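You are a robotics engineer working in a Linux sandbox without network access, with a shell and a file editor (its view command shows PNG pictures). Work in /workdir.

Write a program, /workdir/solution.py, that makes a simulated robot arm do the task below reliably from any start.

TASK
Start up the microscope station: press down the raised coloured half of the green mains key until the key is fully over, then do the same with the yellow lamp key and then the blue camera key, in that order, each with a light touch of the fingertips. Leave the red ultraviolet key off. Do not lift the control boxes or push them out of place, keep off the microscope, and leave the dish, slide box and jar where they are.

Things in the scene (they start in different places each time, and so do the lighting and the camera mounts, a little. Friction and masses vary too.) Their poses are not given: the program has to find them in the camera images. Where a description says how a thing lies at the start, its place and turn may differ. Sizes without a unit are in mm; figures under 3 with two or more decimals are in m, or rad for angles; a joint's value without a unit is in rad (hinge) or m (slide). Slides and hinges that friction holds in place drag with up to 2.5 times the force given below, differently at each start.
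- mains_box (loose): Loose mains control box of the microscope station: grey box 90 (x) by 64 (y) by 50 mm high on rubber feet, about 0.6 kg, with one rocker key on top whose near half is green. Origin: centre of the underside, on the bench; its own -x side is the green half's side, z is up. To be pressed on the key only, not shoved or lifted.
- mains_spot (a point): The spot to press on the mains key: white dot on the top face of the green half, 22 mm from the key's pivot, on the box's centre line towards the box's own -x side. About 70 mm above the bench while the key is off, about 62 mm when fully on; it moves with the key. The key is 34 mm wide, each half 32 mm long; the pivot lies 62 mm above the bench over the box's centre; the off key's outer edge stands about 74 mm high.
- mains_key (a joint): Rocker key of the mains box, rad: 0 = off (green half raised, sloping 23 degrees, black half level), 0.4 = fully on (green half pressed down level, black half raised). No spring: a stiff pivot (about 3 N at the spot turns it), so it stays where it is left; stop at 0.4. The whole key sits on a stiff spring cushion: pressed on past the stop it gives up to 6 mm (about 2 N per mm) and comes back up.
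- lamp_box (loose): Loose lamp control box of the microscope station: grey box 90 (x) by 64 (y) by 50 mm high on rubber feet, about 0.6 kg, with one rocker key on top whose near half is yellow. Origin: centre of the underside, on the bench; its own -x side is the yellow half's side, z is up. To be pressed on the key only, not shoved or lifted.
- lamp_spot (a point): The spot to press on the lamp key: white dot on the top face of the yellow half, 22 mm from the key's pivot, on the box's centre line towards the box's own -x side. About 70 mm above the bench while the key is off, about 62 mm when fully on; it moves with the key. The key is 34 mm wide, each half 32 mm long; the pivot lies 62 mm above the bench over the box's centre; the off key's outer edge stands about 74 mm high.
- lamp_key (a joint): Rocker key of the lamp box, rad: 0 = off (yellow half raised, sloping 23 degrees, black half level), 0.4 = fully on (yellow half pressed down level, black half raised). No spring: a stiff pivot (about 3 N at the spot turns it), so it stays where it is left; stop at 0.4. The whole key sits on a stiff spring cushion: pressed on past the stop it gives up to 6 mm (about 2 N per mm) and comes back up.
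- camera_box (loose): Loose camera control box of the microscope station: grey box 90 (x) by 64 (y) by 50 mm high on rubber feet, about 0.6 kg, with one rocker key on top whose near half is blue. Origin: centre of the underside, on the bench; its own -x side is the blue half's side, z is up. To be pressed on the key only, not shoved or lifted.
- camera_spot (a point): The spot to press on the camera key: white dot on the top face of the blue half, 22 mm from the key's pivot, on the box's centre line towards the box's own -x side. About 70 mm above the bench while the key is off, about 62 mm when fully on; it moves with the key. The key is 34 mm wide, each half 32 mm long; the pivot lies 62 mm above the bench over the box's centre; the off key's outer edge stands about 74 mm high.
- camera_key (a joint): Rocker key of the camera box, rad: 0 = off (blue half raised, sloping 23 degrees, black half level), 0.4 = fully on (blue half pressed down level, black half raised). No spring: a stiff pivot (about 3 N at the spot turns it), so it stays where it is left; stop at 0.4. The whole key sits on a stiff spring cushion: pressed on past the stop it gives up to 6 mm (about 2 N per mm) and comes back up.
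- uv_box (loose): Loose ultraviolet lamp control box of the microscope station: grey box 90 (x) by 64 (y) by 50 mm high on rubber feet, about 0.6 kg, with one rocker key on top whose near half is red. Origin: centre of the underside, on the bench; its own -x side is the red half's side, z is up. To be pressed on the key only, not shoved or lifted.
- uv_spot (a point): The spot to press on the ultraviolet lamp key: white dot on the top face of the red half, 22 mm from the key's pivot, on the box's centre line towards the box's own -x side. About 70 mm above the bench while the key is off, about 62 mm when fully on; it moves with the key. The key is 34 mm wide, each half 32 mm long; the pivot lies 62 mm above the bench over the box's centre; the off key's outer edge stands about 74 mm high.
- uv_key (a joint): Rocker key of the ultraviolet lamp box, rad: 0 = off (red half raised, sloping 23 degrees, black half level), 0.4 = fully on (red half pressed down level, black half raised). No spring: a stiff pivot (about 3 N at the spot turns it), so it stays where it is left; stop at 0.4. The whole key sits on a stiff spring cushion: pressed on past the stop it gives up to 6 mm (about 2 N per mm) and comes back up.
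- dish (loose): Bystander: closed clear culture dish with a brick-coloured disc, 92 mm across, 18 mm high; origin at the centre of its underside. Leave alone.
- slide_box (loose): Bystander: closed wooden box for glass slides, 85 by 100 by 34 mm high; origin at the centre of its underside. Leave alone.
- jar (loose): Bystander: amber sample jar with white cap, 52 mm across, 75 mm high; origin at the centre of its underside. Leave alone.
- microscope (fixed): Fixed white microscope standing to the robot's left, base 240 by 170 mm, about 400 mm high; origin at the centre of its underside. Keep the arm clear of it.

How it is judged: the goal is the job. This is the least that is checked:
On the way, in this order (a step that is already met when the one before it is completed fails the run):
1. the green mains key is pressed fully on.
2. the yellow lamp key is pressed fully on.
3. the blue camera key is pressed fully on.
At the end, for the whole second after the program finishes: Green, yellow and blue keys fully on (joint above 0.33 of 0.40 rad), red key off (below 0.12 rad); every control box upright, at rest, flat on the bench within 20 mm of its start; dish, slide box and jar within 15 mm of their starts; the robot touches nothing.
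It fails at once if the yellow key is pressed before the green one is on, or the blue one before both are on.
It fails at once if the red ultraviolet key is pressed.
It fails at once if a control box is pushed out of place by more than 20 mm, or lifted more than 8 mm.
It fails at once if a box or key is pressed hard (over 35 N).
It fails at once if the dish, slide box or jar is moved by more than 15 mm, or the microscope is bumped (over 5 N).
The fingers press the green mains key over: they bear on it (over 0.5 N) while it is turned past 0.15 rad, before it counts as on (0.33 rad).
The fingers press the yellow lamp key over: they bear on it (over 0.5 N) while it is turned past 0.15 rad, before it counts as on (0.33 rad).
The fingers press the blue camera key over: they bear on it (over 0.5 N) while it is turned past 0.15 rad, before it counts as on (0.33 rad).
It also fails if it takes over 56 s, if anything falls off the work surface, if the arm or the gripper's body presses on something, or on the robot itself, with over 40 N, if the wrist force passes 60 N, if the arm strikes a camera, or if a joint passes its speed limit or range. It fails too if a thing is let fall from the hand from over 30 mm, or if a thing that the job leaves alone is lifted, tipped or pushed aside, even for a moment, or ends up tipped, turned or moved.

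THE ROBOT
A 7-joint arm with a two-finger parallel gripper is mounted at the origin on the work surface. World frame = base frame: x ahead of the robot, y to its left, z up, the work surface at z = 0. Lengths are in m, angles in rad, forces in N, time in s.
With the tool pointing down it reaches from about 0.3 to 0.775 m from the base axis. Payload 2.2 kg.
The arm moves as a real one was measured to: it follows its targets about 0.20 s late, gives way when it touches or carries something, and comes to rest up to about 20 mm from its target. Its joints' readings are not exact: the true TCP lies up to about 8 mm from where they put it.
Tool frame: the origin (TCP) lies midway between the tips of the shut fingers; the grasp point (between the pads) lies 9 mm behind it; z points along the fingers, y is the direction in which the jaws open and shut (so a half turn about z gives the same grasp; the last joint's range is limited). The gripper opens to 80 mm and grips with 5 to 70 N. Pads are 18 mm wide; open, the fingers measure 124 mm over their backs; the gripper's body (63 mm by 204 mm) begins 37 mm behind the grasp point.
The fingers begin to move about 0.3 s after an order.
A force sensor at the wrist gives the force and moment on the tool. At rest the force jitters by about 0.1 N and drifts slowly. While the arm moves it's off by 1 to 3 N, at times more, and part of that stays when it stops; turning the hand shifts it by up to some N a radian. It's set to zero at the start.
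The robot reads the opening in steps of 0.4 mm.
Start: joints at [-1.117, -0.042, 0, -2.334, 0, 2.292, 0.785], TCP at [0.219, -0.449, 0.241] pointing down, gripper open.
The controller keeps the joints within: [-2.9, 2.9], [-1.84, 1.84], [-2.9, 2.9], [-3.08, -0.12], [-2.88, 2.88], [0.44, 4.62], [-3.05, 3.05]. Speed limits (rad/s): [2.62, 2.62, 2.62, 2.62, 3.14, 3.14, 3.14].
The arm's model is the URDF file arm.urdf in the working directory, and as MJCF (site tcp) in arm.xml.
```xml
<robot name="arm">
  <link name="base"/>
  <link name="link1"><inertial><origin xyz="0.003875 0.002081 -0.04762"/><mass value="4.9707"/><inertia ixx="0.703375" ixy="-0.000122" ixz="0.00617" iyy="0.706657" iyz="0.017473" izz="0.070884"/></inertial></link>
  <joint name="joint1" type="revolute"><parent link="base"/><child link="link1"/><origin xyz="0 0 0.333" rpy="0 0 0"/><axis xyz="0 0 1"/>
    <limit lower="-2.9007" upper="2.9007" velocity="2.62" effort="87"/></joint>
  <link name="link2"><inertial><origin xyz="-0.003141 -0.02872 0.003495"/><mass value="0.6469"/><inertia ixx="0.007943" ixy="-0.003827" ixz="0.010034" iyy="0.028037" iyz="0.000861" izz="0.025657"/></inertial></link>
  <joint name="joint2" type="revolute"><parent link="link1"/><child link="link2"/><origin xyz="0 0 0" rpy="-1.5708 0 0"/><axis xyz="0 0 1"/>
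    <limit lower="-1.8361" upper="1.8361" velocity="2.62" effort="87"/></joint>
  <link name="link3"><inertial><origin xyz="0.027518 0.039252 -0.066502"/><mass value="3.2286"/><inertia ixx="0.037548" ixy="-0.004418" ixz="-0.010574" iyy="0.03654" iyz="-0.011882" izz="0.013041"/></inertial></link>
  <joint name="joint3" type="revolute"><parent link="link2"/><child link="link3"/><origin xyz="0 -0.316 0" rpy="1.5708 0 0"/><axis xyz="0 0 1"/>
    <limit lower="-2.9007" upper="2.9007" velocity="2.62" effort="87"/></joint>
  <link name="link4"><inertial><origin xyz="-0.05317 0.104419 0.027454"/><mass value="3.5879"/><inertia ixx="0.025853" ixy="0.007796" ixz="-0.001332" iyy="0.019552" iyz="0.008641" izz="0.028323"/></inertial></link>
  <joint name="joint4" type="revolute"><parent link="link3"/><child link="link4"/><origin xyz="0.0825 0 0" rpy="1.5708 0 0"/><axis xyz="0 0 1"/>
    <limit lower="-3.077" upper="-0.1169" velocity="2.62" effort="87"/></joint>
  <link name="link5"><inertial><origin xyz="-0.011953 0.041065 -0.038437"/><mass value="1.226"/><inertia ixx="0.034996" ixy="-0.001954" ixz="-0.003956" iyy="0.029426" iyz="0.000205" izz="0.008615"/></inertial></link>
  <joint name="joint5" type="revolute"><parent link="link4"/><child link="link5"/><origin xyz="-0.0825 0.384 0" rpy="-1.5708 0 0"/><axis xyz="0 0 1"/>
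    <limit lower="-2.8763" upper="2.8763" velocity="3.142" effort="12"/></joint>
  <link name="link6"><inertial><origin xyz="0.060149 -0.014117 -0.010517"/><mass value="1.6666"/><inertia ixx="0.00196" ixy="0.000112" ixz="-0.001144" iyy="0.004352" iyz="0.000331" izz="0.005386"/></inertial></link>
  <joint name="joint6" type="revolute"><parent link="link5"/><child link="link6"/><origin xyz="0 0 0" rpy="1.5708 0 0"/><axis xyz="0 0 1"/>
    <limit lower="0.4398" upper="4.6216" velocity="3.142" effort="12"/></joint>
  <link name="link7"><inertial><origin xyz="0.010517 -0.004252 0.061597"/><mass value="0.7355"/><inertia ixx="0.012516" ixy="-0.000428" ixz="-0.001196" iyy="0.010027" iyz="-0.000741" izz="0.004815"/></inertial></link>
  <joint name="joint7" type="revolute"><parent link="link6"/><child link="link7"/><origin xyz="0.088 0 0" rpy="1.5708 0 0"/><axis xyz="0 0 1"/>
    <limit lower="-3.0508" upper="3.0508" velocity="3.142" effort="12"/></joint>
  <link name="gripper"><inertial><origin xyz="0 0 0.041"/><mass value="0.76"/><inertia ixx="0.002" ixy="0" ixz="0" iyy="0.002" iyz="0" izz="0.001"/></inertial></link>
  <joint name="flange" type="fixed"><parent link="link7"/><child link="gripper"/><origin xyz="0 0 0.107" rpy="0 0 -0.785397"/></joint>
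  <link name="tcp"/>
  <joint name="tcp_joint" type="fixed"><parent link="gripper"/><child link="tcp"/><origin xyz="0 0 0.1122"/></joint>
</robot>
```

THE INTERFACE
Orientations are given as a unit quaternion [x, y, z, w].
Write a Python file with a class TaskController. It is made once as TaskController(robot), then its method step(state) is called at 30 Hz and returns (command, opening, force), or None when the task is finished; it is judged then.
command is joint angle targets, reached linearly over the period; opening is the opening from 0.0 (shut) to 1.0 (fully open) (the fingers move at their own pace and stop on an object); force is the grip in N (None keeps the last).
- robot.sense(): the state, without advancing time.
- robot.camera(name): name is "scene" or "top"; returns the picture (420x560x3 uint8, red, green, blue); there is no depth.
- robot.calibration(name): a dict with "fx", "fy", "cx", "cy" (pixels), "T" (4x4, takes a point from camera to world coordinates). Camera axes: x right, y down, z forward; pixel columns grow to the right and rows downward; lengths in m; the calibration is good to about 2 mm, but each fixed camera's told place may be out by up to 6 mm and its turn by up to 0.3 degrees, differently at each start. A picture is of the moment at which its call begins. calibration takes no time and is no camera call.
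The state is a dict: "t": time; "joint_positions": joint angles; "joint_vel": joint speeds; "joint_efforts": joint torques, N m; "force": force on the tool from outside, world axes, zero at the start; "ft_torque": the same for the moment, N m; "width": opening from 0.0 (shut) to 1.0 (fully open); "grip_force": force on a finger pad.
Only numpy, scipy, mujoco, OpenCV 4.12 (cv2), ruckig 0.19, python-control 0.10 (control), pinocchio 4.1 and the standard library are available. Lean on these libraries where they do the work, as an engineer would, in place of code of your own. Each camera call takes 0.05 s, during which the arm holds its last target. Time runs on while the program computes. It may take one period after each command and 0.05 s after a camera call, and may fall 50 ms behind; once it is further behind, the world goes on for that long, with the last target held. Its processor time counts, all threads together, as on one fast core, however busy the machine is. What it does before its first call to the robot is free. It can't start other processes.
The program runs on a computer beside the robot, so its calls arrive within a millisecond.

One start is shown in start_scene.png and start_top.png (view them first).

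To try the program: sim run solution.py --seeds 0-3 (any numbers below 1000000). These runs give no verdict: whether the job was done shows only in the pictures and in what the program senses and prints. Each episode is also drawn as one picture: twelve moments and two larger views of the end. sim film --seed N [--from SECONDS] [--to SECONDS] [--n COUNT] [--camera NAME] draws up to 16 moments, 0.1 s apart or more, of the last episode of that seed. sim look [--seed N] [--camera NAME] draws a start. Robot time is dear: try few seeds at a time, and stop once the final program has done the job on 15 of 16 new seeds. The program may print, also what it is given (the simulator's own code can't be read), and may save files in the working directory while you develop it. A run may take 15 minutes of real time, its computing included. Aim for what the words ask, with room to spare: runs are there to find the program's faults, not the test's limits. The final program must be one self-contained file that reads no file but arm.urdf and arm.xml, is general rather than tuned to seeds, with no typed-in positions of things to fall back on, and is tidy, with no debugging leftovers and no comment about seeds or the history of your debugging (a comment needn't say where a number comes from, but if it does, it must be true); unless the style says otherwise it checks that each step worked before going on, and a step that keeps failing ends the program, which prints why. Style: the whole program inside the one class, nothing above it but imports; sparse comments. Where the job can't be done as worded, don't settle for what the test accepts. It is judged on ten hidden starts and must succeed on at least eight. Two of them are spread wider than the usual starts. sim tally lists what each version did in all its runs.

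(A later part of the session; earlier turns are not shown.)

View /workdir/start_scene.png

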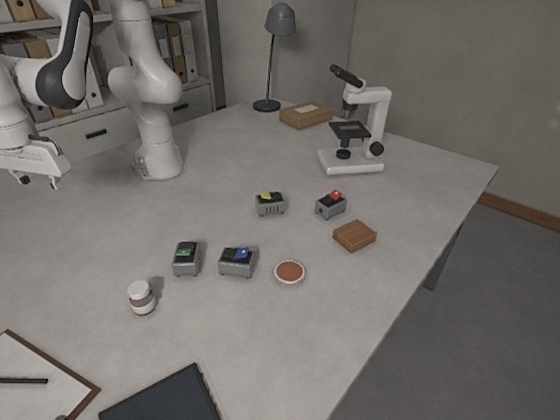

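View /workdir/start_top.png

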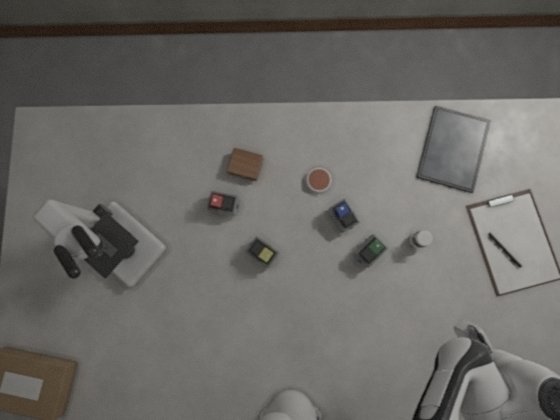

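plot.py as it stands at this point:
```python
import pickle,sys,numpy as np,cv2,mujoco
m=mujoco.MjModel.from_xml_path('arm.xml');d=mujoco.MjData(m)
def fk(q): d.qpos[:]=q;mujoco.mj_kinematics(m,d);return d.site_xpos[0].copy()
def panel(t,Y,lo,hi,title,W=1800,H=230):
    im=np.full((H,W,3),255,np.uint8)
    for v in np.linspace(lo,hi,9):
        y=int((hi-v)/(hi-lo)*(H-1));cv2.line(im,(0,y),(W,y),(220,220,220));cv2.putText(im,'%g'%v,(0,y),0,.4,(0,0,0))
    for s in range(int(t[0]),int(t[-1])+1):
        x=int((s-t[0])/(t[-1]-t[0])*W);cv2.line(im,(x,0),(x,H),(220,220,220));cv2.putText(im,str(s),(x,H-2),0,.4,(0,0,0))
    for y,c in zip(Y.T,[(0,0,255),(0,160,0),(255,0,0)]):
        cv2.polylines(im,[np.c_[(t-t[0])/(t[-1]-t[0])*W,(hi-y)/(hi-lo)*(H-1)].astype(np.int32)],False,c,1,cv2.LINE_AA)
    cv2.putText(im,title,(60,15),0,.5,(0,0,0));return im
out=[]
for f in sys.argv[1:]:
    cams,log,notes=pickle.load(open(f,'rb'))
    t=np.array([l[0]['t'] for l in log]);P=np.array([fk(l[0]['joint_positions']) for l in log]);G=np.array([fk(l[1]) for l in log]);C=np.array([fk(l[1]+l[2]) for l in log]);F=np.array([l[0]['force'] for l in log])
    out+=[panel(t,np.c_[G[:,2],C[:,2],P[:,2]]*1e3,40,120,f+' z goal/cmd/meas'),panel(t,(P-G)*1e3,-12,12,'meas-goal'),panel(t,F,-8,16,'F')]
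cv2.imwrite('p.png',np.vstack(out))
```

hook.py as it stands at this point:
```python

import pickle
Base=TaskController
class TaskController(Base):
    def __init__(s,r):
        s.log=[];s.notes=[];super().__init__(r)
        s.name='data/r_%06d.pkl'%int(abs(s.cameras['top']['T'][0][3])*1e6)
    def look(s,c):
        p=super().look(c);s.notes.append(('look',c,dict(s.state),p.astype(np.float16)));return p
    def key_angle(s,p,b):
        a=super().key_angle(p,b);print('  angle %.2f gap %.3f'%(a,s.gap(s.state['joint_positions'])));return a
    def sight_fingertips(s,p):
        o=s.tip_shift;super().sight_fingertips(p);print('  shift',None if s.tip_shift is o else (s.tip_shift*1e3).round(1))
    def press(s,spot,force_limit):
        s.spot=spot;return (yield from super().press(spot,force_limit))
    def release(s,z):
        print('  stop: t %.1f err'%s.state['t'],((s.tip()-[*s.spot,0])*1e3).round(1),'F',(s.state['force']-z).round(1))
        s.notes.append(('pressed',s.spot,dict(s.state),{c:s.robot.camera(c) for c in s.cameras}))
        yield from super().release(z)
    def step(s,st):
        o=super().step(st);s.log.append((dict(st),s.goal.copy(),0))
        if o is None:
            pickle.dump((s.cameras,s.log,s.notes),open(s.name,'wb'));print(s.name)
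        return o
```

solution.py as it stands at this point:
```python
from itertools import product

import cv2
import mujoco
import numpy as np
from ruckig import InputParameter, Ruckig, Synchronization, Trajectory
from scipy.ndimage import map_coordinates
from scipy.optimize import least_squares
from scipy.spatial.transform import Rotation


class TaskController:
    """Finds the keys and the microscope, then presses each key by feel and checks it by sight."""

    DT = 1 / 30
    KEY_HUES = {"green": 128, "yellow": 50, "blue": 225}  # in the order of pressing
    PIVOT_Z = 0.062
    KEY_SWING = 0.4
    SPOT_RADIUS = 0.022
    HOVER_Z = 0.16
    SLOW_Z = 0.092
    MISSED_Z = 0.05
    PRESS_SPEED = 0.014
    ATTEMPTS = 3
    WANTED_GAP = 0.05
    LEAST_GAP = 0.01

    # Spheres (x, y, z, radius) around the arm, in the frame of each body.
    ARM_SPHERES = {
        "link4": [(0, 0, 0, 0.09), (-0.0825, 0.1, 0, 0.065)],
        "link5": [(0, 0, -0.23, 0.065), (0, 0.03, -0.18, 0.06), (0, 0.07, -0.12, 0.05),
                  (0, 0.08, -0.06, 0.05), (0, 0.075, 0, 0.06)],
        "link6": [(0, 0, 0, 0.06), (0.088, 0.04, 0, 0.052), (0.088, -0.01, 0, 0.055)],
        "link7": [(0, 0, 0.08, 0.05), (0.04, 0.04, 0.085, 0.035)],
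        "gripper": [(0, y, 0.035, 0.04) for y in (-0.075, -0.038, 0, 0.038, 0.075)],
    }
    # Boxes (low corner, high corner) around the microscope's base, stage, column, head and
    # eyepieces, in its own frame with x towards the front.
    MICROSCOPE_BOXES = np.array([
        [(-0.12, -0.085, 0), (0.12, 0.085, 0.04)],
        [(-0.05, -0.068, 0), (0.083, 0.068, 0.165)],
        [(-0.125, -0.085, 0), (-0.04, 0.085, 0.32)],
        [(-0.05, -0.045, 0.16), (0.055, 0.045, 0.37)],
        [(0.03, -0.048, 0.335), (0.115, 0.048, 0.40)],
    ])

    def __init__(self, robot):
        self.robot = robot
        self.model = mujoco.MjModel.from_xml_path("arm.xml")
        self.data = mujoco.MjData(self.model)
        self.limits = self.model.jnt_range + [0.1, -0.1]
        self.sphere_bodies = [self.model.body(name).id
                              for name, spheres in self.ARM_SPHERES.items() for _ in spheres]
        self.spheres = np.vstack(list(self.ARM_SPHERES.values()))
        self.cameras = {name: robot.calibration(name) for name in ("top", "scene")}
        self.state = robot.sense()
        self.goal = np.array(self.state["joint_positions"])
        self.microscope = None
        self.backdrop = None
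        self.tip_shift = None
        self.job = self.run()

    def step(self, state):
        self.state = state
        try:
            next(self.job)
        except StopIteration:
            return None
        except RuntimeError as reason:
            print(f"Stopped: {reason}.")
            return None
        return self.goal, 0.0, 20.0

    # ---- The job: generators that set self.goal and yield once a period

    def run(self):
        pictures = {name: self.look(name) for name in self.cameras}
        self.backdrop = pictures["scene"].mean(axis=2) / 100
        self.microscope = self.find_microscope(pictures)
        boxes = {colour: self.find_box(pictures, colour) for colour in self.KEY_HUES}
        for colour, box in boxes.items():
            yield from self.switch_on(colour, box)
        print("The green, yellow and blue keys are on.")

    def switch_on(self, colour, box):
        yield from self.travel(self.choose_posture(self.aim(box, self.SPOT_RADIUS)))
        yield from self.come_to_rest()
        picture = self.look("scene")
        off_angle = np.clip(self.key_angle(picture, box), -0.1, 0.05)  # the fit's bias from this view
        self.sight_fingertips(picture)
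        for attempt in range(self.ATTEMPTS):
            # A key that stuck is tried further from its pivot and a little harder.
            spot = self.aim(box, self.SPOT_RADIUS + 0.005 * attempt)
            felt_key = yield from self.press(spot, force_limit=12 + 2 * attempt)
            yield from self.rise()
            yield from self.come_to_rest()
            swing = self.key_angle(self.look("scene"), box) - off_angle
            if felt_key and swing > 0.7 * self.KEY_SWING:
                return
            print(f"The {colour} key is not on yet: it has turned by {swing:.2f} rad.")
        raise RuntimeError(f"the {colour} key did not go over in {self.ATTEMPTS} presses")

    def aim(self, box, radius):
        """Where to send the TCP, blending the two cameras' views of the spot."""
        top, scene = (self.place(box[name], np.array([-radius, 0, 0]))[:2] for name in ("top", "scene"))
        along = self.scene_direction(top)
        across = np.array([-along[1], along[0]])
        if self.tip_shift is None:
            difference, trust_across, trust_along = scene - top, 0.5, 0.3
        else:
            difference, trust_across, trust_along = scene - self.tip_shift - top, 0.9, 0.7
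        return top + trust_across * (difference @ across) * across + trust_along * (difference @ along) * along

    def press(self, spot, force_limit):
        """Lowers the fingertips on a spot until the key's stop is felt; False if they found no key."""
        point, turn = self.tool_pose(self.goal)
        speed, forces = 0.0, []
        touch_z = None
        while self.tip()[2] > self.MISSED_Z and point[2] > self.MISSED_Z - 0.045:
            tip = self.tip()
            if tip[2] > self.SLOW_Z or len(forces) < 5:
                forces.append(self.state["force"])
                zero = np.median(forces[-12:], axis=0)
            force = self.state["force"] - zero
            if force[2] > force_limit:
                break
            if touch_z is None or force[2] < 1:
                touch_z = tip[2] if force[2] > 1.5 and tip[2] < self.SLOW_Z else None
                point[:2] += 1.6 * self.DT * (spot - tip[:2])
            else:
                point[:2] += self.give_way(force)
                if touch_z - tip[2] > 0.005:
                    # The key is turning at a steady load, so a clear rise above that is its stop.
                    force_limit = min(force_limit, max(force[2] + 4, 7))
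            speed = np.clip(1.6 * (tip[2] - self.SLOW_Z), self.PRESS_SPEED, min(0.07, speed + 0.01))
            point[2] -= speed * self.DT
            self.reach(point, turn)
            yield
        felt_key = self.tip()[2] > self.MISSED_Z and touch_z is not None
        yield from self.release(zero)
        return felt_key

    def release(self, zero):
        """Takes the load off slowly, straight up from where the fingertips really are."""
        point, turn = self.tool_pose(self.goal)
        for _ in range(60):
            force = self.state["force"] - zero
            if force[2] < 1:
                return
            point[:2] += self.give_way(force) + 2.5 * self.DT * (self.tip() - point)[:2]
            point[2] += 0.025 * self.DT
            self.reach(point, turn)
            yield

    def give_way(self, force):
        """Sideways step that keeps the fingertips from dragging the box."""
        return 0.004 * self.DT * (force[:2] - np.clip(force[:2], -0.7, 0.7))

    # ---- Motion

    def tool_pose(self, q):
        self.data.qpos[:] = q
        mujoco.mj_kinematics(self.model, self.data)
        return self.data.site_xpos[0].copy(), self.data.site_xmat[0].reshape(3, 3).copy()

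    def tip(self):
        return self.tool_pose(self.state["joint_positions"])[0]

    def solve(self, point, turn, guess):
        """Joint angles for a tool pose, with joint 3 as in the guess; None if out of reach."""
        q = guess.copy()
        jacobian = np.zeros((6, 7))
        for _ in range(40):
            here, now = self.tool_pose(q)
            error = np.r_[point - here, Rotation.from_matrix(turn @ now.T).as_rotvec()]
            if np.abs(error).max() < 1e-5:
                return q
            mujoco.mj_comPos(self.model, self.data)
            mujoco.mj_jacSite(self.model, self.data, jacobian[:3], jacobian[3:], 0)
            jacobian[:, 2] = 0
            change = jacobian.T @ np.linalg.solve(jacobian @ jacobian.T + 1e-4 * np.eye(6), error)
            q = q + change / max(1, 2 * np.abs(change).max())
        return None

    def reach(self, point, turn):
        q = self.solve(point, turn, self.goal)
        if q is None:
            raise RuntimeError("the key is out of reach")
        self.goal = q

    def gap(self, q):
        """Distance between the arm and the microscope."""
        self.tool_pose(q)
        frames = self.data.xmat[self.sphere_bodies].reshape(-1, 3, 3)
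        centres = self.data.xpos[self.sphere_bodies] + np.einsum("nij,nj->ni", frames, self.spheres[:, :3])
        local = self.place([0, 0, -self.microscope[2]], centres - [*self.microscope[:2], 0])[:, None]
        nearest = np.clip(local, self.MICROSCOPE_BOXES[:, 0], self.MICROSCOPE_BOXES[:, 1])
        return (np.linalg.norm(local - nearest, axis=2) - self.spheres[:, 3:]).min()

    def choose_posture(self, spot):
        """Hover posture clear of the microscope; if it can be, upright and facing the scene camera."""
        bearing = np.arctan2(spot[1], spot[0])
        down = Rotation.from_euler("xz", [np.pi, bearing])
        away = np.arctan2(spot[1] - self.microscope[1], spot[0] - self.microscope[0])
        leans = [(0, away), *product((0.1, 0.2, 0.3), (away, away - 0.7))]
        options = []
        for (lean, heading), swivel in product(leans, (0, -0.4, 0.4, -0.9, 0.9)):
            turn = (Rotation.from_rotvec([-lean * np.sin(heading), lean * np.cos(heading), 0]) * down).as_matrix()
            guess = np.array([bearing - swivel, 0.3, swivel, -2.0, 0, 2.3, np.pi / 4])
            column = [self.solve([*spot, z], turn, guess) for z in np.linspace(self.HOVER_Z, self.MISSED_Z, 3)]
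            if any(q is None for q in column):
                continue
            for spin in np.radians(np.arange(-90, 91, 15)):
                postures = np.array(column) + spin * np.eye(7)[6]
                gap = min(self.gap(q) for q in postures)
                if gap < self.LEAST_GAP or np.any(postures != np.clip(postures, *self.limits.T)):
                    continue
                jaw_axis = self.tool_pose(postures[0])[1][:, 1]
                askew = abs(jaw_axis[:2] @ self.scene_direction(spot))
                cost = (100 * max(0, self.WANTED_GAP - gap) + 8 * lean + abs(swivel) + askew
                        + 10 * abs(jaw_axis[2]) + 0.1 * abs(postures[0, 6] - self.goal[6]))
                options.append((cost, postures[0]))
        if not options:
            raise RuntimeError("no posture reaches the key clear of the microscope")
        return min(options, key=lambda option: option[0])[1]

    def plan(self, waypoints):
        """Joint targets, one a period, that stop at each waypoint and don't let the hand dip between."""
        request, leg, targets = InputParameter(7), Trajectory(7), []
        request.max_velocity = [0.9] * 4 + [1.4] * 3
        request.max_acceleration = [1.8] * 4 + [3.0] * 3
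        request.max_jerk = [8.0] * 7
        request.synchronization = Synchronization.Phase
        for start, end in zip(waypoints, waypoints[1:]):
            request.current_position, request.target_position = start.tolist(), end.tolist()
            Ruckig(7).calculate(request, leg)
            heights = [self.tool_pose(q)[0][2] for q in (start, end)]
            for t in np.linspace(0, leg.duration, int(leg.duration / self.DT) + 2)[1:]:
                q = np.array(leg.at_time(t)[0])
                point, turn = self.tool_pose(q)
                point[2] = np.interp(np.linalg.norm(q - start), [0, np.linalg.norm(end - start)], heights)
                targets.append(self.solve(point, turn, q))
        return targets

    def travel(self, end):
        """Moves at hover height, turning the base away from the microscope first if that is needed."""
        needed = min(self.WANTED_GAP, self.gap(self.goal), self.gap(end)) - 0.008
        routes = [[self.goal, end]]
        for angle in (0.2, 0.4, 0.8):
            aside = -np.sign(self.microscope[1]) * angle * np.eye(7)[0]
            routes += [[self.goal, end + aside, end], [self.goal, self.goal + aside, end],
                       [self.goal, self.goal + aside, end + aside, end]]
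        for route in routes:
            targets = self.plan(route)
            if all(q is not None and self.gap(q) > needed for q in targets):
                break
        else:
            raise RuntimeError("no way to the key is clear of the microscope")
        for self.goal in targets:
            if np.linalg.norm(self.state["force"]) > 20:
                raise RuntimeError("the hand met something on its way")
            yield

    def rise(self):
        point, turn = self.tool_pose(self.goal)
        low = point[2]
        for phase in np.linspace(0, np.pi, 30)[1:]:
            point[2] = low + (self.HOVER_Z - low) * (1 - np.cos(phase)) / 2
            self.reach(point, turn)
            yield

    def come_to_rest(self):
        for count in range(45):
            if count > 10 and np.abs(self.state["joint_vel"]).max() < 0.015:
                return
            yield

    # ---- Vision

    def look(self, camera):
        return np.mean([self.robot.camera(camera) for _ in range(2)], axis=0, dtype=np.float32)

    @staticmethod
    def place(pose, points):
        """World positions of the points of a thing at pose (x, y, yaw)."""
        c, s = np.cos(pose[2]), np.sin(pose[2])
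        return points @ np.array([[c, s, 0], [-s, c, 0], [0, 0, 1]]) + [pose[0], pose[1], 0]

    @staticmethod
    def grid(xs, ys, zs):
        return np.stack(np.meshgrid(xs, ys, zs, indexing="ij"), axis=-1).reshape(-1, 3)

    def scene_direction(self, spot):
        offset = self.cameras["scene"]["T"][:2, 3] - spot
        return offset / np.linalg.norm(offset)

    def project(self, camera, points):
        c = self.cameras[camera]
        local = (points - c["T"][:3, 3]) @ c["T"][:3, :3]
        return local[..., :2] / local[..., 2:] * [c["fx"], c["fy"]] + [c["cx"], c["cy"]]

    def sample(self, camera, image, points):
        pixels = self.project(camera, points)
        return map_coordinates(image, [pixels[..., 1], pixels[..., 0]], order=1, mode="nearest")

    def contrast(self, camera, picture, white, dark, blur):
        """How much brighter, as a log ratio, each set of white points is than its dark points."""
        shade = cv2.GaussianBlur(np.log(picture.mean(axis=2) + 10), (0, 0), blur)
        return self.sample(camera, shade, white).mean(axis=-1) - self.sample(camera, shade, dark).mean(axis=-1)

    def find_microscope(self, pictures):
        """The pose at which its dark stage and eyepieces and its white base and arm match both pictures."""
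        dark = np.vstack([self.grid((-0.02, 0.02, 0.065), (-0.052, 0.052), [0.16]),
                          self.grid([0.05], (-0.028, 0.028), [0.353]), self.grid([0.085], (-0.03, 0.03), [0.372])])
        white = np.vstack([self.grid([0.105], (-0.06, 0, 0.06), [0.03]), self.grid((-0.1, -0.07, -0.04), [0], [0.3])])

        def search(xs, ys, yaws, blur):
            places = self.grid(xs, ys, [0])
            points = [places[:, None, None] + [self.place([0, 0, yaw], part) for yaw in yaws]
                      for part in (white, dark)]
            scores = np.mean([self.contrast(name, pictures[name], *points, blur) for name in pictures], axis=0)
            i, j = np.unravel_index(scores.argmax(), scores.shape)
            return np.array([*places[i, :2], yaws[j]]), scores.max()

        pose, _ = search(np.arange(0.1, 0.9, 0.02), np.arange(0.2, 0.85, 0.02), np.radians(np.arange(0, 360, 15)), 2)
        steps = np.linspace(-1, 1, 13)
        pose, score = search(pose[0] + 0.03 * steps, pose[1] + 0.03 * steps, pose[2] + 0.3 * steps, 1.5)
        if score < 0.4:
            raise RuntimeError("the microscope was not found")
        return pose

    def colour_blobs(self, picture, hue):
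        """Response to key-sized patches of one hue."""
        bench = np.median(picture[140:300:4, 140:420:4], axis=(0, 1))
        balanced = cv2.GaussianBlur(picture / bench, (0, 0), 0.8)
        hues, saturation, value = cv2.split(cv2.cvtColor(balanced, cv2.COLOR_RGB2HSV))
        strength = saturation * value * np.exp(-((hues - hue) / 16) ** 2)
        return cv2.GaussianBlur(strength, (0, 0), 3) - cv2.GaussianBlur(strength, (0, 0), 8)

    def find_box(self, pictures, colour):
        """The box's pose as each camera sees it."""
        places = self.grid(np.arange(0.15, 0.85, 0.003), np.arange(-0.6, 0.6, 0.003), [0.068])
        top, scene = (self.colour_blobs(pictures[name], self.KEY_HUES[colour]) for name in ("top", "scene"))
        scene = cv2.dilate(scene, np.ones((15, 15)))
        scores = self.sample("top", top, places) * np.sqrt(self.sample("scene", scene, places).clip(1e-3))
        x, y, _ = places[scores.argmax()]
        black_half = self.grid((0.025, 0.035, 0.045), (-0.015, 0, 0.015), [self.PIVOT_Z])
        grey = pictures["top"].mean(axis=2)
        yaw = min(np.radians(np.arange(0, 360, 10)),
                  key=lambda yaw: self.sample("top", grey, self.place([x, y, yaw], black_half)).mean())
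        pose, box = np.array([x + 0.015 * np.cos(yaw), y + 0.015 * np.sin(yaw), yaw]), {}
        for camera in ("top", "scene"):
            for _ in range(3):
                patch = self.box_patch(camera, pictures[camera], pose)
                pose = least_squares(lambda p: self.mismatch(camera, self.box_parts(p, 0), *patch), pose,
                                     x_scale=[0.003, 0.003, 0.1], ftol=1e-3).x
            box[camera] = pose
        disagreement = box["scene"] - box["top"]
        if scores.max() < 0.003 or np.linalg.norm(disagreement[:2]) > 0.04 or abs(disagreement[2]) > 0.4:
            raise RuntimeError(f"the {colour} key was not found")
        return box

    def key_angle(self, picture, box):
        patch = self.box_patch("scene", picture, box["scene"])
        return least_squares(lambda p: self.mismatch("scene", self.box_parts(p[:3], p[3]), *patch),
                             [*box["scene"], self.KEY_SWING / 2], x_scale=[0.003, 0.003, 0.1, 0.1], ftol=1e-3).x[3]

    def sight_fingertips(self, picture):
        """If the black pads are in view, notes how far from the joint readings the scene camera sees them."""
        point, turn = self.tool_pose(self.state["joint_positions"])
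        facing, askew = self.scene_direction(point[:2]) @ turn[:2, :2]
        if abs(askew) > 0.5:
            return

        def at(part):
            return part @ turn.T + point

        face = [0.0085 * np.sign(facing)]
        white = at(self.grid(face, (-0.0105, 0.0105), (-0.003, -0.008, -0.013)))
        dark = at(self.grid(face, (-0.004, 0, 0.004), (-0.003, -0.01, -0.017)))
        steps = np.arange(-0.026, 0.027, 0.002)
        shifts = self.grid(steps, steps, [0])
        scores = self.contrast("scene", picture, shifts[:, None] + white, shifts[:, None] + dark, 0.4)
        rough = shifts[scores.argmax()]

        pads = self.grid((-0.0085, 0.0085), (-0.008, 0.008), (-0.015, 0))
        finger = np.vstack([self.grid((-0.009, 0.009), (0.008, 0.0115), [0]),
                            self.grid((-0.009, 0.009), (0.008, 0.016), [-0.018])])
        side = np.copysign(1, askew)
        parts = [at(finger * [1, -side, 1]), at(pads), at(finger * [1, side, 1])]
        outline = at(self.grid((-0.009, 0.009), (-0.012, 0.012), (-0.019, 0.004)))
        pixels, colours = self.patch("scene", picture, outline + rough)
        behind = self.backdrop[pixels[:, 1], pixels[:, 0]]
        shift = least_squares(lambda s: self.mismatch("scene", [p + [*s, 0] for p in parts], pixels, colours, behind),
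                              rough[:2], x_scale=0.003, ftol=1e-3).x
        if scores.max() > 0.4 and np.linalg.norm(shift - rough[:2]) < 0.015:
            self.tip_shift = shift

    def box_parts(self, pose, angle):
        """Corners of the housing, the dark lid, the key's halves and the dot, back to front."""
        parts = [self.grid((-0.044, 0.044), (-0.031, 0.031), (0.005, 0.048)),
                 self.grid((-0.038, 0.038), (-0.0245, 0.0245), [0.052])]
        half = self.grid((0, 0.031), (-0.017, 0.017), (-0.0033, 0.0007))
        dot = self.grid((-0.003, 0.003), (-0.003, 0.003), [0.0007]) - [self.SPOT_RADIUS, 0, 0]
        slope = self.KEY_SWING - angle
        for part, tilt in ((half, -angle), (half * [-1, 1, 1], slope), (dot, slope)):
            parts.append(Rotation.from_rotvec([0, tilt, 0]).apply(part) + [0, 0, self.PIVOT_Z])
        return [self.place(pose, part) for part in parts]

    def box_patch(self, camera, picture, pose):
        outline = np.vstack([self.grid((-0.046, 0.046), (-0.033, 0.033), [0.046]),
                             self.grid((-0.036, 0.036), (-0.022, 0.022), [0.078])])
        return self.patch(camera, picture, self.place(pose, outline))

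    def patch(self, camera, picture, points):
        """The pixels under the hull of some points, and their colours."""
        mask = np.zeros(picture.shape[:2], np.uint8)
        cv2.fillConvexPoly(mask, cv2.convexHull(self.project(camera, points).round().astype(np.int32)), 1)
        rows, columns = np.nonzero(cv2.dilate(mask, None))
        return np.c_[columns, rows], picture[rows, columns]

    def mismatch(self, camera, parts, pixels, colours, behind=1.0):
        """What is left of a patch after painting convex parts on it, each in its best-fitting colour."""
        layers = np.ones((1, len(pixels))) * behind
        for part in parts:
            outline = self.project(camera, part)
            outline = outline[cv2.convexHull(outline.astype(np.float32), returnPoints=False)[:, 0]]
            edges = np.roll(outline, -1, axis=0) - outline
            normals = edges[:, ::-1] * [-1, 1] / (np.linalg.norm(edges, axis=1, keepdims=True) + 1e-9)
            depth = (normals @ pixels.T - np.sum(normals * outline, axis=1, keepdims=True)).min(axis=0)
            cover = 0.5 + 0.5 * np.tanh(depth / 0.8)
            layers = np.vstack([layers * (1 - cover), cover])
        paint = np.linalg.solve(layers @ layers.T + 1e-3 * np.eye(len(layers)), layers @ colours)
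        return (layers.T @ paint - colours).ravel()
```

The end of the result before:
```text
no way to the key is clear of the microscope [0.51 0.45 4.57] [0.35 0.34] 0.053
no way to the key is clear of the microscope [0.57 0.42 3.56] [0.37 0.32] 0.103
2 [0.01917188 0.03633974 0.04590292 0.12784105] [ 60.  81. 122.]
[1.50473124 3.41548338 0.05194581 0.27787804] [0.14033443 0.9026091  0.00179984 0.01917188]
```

```bash
cd /workdir; python - <<'E'
s=open('solution.py').read()
s=s.replace("        needed = min(self.WANTED_GAP, self.gap(self.goal), self.gap(end)) - 0.008\n","        roomy = min(self.WANTED_GAP, self.gap(self.goal), self.gap(end)) - 0.008\n")
s=s.replace("        for route in routes:\n","        for needed, route in product((roomy, self.LEAST_GAP), routes):\n")
open('solution.py','w').write(s)
s=open('hook.py').read()
s=s.replace("print('  angle %.2f gap %.3f'%(a,s.gap(s.state['joint_positions'])))","print('  angle %.2f gap %.3f'%(a,s.gap(s.state['joint_positions'])))")
open('hook.py','w').write(s)
E
OMP_NUM_THREADS=1 python off.py | tail -n +33
rm -f old/*; mv data/r_* old; cat solution.py hook.py > dev.py; sim run dev.py --seeds 2
cp dev.py bad.py; cat >> bad.py <<'E'
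    def aim(s,box,r):
        return super().aim(box, r-(0.02 if r==s.SPOT_RADIUS and s.state['t']<8 else 0))
E
sim run bad.py --seeds 5; python plot.py data/r_*
```

View /workdir/p.png

```text
0 [0.01917188 0.038516   0.04608399 0.13194873] [ 60.  81. 122.]
[1.50473124 3.41548338 0.15947277 0.27787804] [0.14033443 0.9026091  0.0018432  0.01917188]
seed 2: ran (31.53 s, 0.5 s of it while the program computed)
  peaks (forces smoothed over 0.04 s; joint_speed as a share of its limit): {'wrist_N': 9.7, 'joint_speed': 0.44}
  printed:
      angle 0.01 gap 0.393
      shift [-3.2  6.8]
      stop: t 7.8 err [ 1.8  1.2 61.5] F [-1.1  1.2  8.6]
      angle 0.34 gap 0.398
      angle -0.12 gap 0.140
      shift [-7.2  6.7]
      stop: t 17.3 err [-0.4  1.5 62.8] F [-2.8  0.4  7.1]
      angle 0.37 gap 0.141
      angle -0.01 gap 0.059
      shift [-6.8  5.1]
      stop: t 27.7 err [-1.9  1.3 62.4] F [-2.6 -1.3  7.1]
      angle 0.40 gap 0.058
    The green, yellow and blue keys are on.
    data/r_448984.pkl
seed 2 drawn, picture: /workdir/pics/film_14_2.png
1 run
seed 5: ran (38.96 s, 0.49 s of it while the program computed)
  peaks (forces smoothed over 0.04 s; joint_speed as a share of its limit): {'wrist_N': 13.01, 'joint_speed': 0.35}
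  printed:
      angle -0.05 gap 0.096
      shift [-6.6 -0.6]
      stop: t 8.6 err [-1.  -0.4 62.5] F [-2.5 -0.9 12.2]
      angle 0.15 gap 0.095
    The green key is not on yet: it has turned by 0.20 rad.
      stop: t 16.5 err [-0.7 -0.3 61.5] F [-2.5 -0.5  9.1]
      angle 0.35 gap 0.108
      angle -0.52 gap 0.229
      shift [-5.8  1.4]
      stop: t 25.6 err [-0.3  0.9 61.6] F [-2.6  1.1  7.4]
      angle 0.36 gap 0.231
      angle 0.05 gap 0.426
      shift [-1.8  4.1]
      stop: t 35.1 err [-1.  -1.8 62.7] F [-3.   1.   7.3]
      angle 0.37 gap 0.431
    The green, yellow and blue keys are on.
    data/r_447508.pkl
seed 5 drawn, picture: /workdir/pics/film_15_5.png
1 run
```

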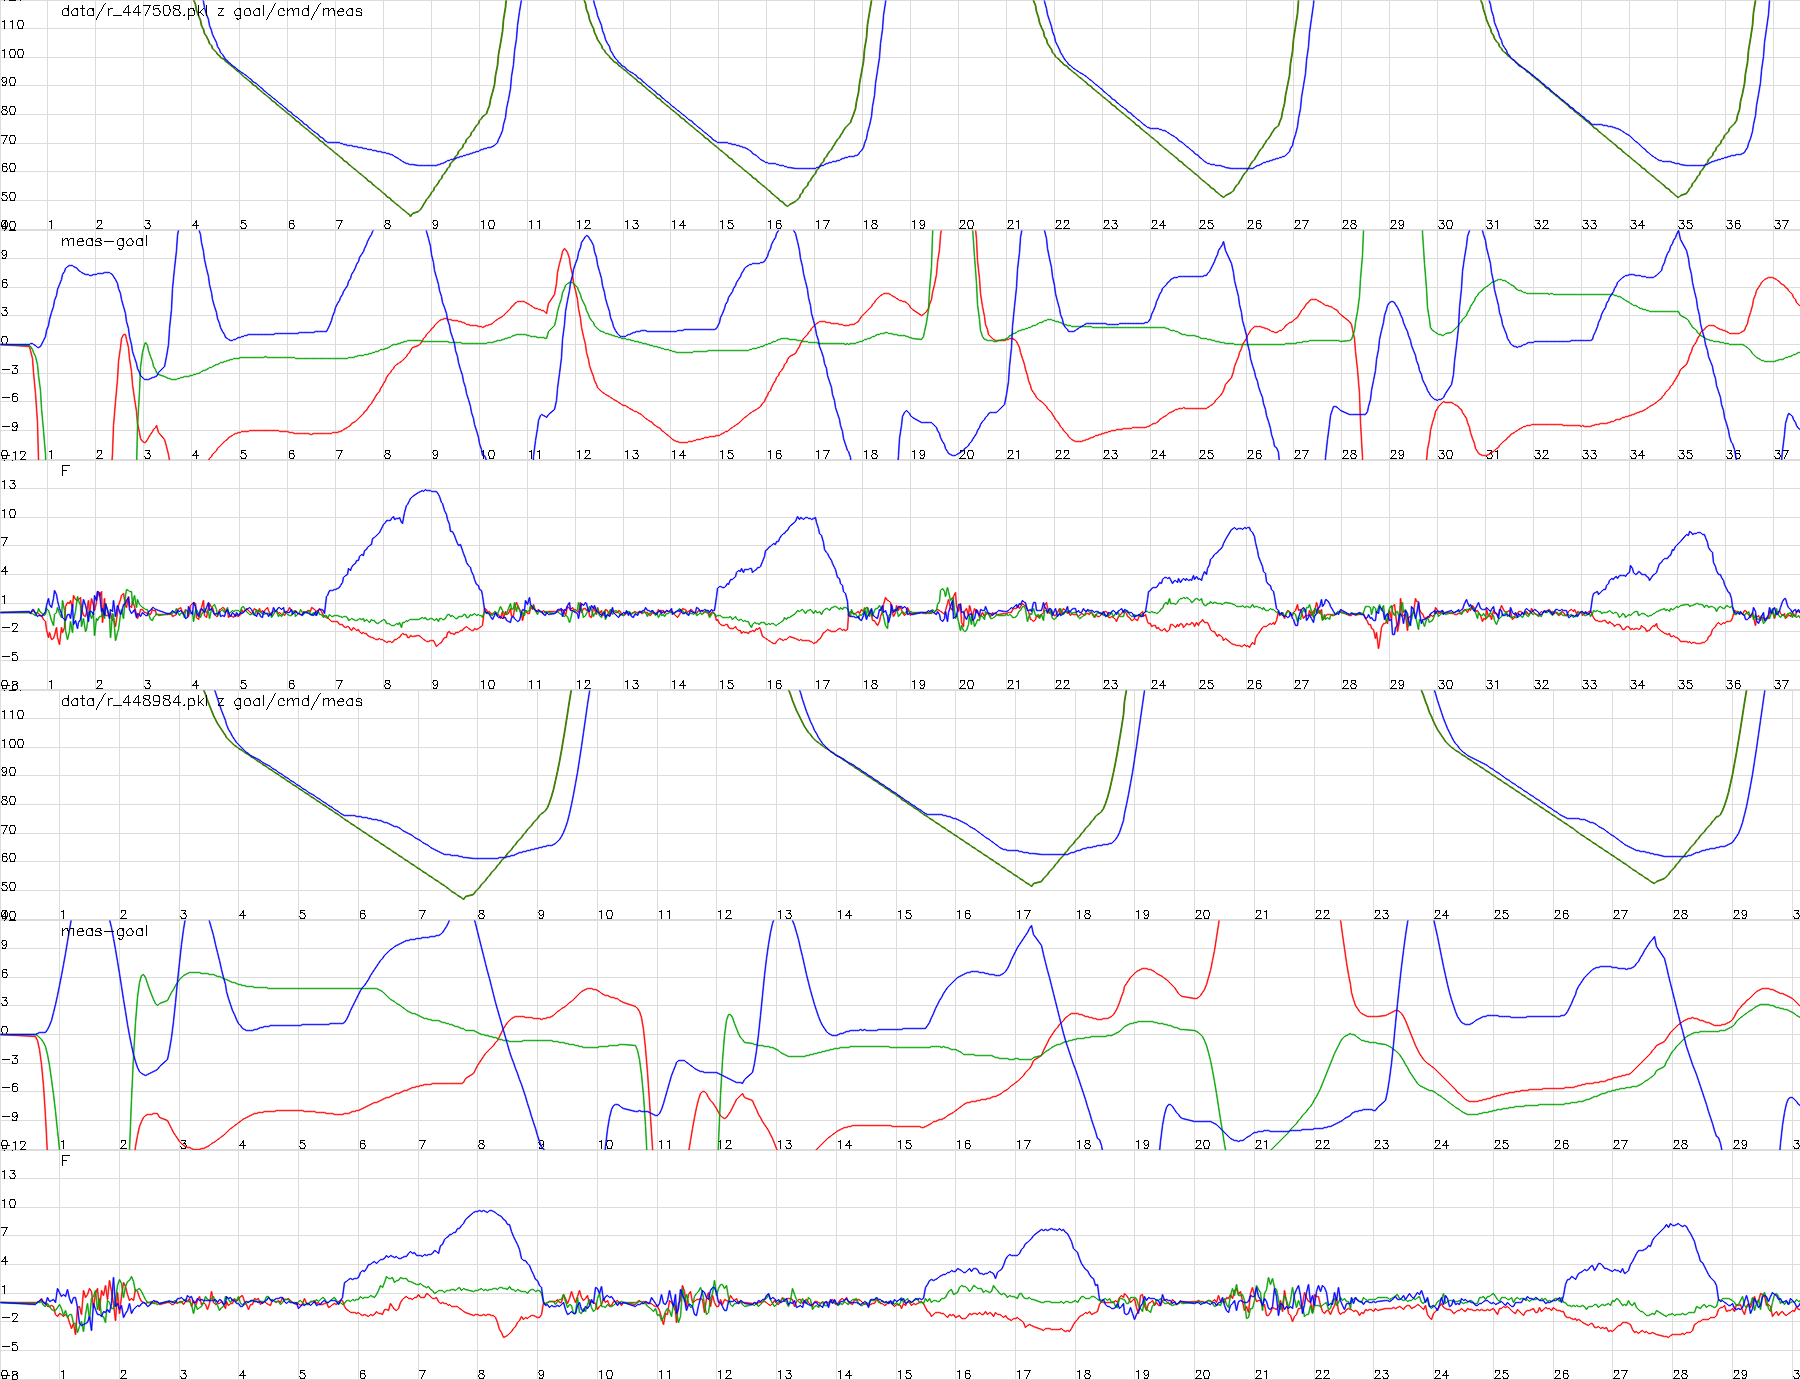

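```bash
cd /workdir; python - <<'E'
s=open('solution.py').read()
a=s.index('        picture = self.look("scene")\n        off_angle');b=s.index('        raise RuntimeError(f"the {colour} key did not go')
s=s[:a]+'''        self.sight_fingertips(self.look("scene"))
        for attempt in range(self.ATTEMPTS):
            # A key that stuck is tried further from its pivot and a little harder.
            spot = self.aim(box, self.SPOT_RADIUS + 0.005 * attempt)
            stroke = yield from self.press(spot, force_limit=12 + 2 * attempt)
            yield from self.rise()
            yield from self.come_to_rest()
            angle, moved = self.inspect(self.look("scene"), box)
            # The picture shows the angle only roughly, so a full stroke counts as evidence too.
            on = angle > 0.29 or (angle > 0.2 and stroke > self.FULL_STROKE)
            print(f"The {colour} key is {'on' if on else 'not on'}: stroke {1000 * stroke:.1f} mm, "
                  f"seen at {angle:.2f} rad, box moved {1000 * moved:.1f} mm.")
            if on:
                return
'''+s[b:]
s=s.replace('        print("The green, yellow and blue keys are on.")\n','')
s=s.replace("    PRESS_SPEED = 0.014\n","    PRESS_SPEED = 0.014\n    FULL_STROKE = 0.011\n")
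s=s.replace("until the key's stop is felt; False if they found no key.","until the key's stop is felt; returns how far the key gave.")
s=s.replace('''        felt_key = self.tip()[2] > self.MISSED_Z and touch_z is not None
        yield from self.release(zero)
        return felt_key
''','''        stroke = 0.0 if touch_z is None else touch_z - self.tip()[2]
        yield from self.release(zero)
        return stroke
''')
s=s.replace("        speed, forces = 0.0, []\n        touch_z = None\n","        forces, zero = [], self.state[\"force\"]\n        speed, touch_z = 0.0, None\n")
s=s.replace("if tip[2] > self.SLOW_Z or len(forces) < 5:","if tip[2] > self.SLOW_Z:")
a=s.index('    def key_angle');b=s.index('    def sight_fingertips')
s=s[:a]+'''    def inspect(self, picture, box):
        """The key's angle, and how far the box has moved since the start."""
        patch = self.box_patch("scene", picture, box["scene"])
        fit = least_squares(lambda p: self.mismatch("scene", self.box_parts(p[:3], p[3]), *patch),
                            [*box["scene"], self.KEY_SWING / 2], x_scale=[0.003, 0.003, 0.1, 0.1], ftol=1e-3).x
        return fit[3], np.linalg.norm(fit[:2] - box["scene"][:2])

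'''+s[b:]
open('solution.py','w').write(s)
E
sed -n 66,175p solution.py; sim run solution.py --seeds 100-103
```

```text
        try:
            next(self.job)
        except StopIteration:
            return None
        except RuntimeError as reason:
            print(f"Stopped: {reason}.")
            return None
        return self.goal, 0.0, 20.0

    # ---- The job: generators that set self.goal and yield once a period

    def run(self):
        pictures = {name: self.look(name) for name in self.cameras}
        self.backdrop = pictures["scene"].mean(axis=2) / 100
        self.microscope = self.find_microscope(pictures)
        boxes = {colour: self.find_box(pictures, colour) for colour in self.KEY_HUES}
        for colour, box in boxes.items():
            yield from self.switch_on(colour, box)

    def switch_on(self, colour, box):
        yield from self.travel(self.choose_posture(self.aim(box, self.SPOT_RADIUS)))
        yield from self.come_to_rest()
        self.sight_fingertips(self.look("scene"))
        for attempt in range(self.ATTEMPTS):
            # A key that stuck is tried further from its pivot and a little harder.
            spot = self.aim(box, self.SPOT_RADIUS + 0.005 * attempt)
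            stroke = yield from self.press(spot, force_limit=12 + 2 * attempt)
            yield from self.rise()
            yield from self.come_to_rest()
            angle, moved = self.inspect(self.look("scene"), box)
            # The picture shows the angle only roughly, so a full stroke counts as evidence too.
            on = angle > 0.29 or (angle > 0.2 and stroke > self.FULL_STROKE)
            print(f"The {colour} key is {'on' if on else 'not on'}: stroke {1000 * stroke:.1f} mm, "
                  f"seen at {angle:.2f} rad, box moved {1000 * moved:.1f} mm.")
            if on:
                return
        raise RuntimeError(f"the {colour} key did not go over in {self.ATTEMPTS} presses")

    def aim(self, box, radius):
        """Where to send the TCP, blending the two cameras' views of the spot."""
        top, scene = (self.place(box[name], np.array([-radius, 0, 0]))[:2] for name in ("top", "scene"))
        along = self.scene_direction(top)
        across = np.array([-along[1], along[0]])
        if self.tip_shift is None:
            difference, trust_across, trust_along = scene - top, 0.5, 0.3
        else:
            difference, trust_across, trust_along = scene - self.tip_shift - top, 0.9, 0.7
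        return top + trust_across * (difference @ across) * across + trust_along * (difference @ along) * along

    def press(self, spot, force_limit):
        """Lowers the fingertips on a spot until the key's stop is felt; returns how far the key gave."""
        point, turn = self.tool_pose(self.goal)
        forces, zero = [], self.state["force"]
        speed, touch_z = 0.0, None
        while self.tip()[2] > self.MISSED_Z and point[2] > self.MISSED_Z - 0.045:
            tip = self.tip()
            if tip[2] > self.SLOW_Z:
                forces.append(self.state["force"])
                zero = np.median(forces[-12:], axis=0)
            force = self.state["force"] - zero
            if force[2] > force_limit:
                break
            if touch_z is None or force[2] < 1:
                touch_z = tip[2] if force[2] > 1.5 and tip[2] < self.SLOW_Z else None
                point[:2] += 1.6 * self.DT * (spot - tip[:2])
            else:
                point[:2] += self.give_way(force)
                if touch_z - tip[2] > 0.005:
                    # The key is turning at a steady load, so a clear rise above that is its stop.
                    force_limit = min(force_limit, max(force[2] + 4, 7))
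            speed = np.clip(1.6 * (tip[2] - self.SLOW_Z), self.PRESS_SPEED, min(0.07, speed + 0.01))
            point[2] -= speed * self.DT
            self.reach(point, turn)
            yield
        stroke = 0.0 if touch_z is None else touch_z - self.tip()[2]
        yield from self.release(zero)
        return stroke

    def release(self, zero):
        """Takes the load off slowly, straight up from where the fingertips really are."""
        point, turn = self.tool_pose(self.goal)
        for _ in range(60):
            force = self.state["force"] - zero
            if force[2] < 1:
                return
            point[:2] += self.give_way(force) + 2.5 * self.DT * (self.tip() - point)[:2]
            point[2] += 0.025 * self.DT
            self.reach(point, turn)
            yield

    def give_way(self, force):
        """Sideways step that keeps the fingertips from dragging the box."""
        return 0.004 * self.DT * (force[:2] - np.clip(force[:2], -0.7, 0.7))

    # ---- Motion

    def tool_pose(self, q):
        self.data.qpos[:] = q
        mujoco.mj_kinematics(self.model, self.data)
        return self.data.site_xpos[0].copy(), self.data.site_xmat[0].reshape(3, 3).copy()

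    def tip(self):
        return self.tool_pose(self.state["joint_positions"])[0]

    def solve(self, point, turn, guess):
        """Joint angles for a tool pose, with joint 3 as in the guess; None if out of reach."""
        q = guess.copy()
        jacobian = np.zeros((6, 7))
        for _ in range(40):
            here, now = self.tool_pose(q)
seed 100: ran (31.26 s, 0.56 s of it while the program computed)
  peaks (forces smoothed over 0.04 s; joint_speed as a share of its limit): {'wrist_N': 10.28, 'joint_speed': 0.35}
  printed:
    The green key is on: stroke 15.9 mm, seen at 0.43 rad, box moved 1.3 mm.
    The yellow key is on: stroke 14.7 mm, seen at 0.36 rad, box moved 0.4 mm.
    The blue key is on: stroke 15.3 mm, seen at 0.40 rad, box moved 0.2 mm.
seed 101: ran (30.12 s, 0.52 s of it while the program computed)
  peaks (forces smoothed over 0.04 s; joint_speed as a share of its limit): {'wrist_N': 8.1, 'joint_speed': 0.35}
  printed:
    The green key is on: stroke 14.5 mm, seen at 0.38 rad, box moved 0.9 mm.
    The yellow key is on: stroke 14.6 mm, seen at 0.43 rad, box moved 0.8 mm.
    The blue key is on: stroke 13.7 mm, seen at 0.36 rad, box moved 0.5 mm.
seed 102: ran (30.54 s, 0.57 s of it while the program computed)
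  peaks (forces smoothed over 0.04 s; joint_speed as a share of its limit): {'wrist_N': 11.38, 'joint_speed': 0.35}
  printed:
    The green key is on: stroke 14.6 mm, seen at 0.41 rad, box moved 0.8 mm.
    The yellow key is on: stroke 13.8 mm, seen at 0.27 rad, box moved 0.1 mm.
    The blue key is on: stroke 13.7 mm, seen at 0.40 rad, box moved 0.2 mm.
seed 103: ran (30.59 s, 0.56 s of it while the program computed)
  peaks (forces smoothed over 0.04 s; joint_speed as a share of its limit): {'wrist_N': 9.87, 'joint_speed': 0.34}
  printed:
    The green key is on: stroke 15.0 mm, seen at 0.32 rad, box moved 0.1 mm.
    The yellow key is on: stroke 15.1 mm, seen at 0.33 rad, box moved 0.0 mm.
    The blue key is on: stroke 15.2 mm, seen at 0.37 rad, box moved 0.4 mm.
seed 100 drawn, picture: /workdir/pics/film_19_100.png
seed 101 drawn, picture: /workdir/pics/film_19_101.png
seed 102 drawn, picture: /workdir/pics/film_19_102.png
seed 103 drawn, picture: /workdir/pics/film_19_103.png
4 run
```

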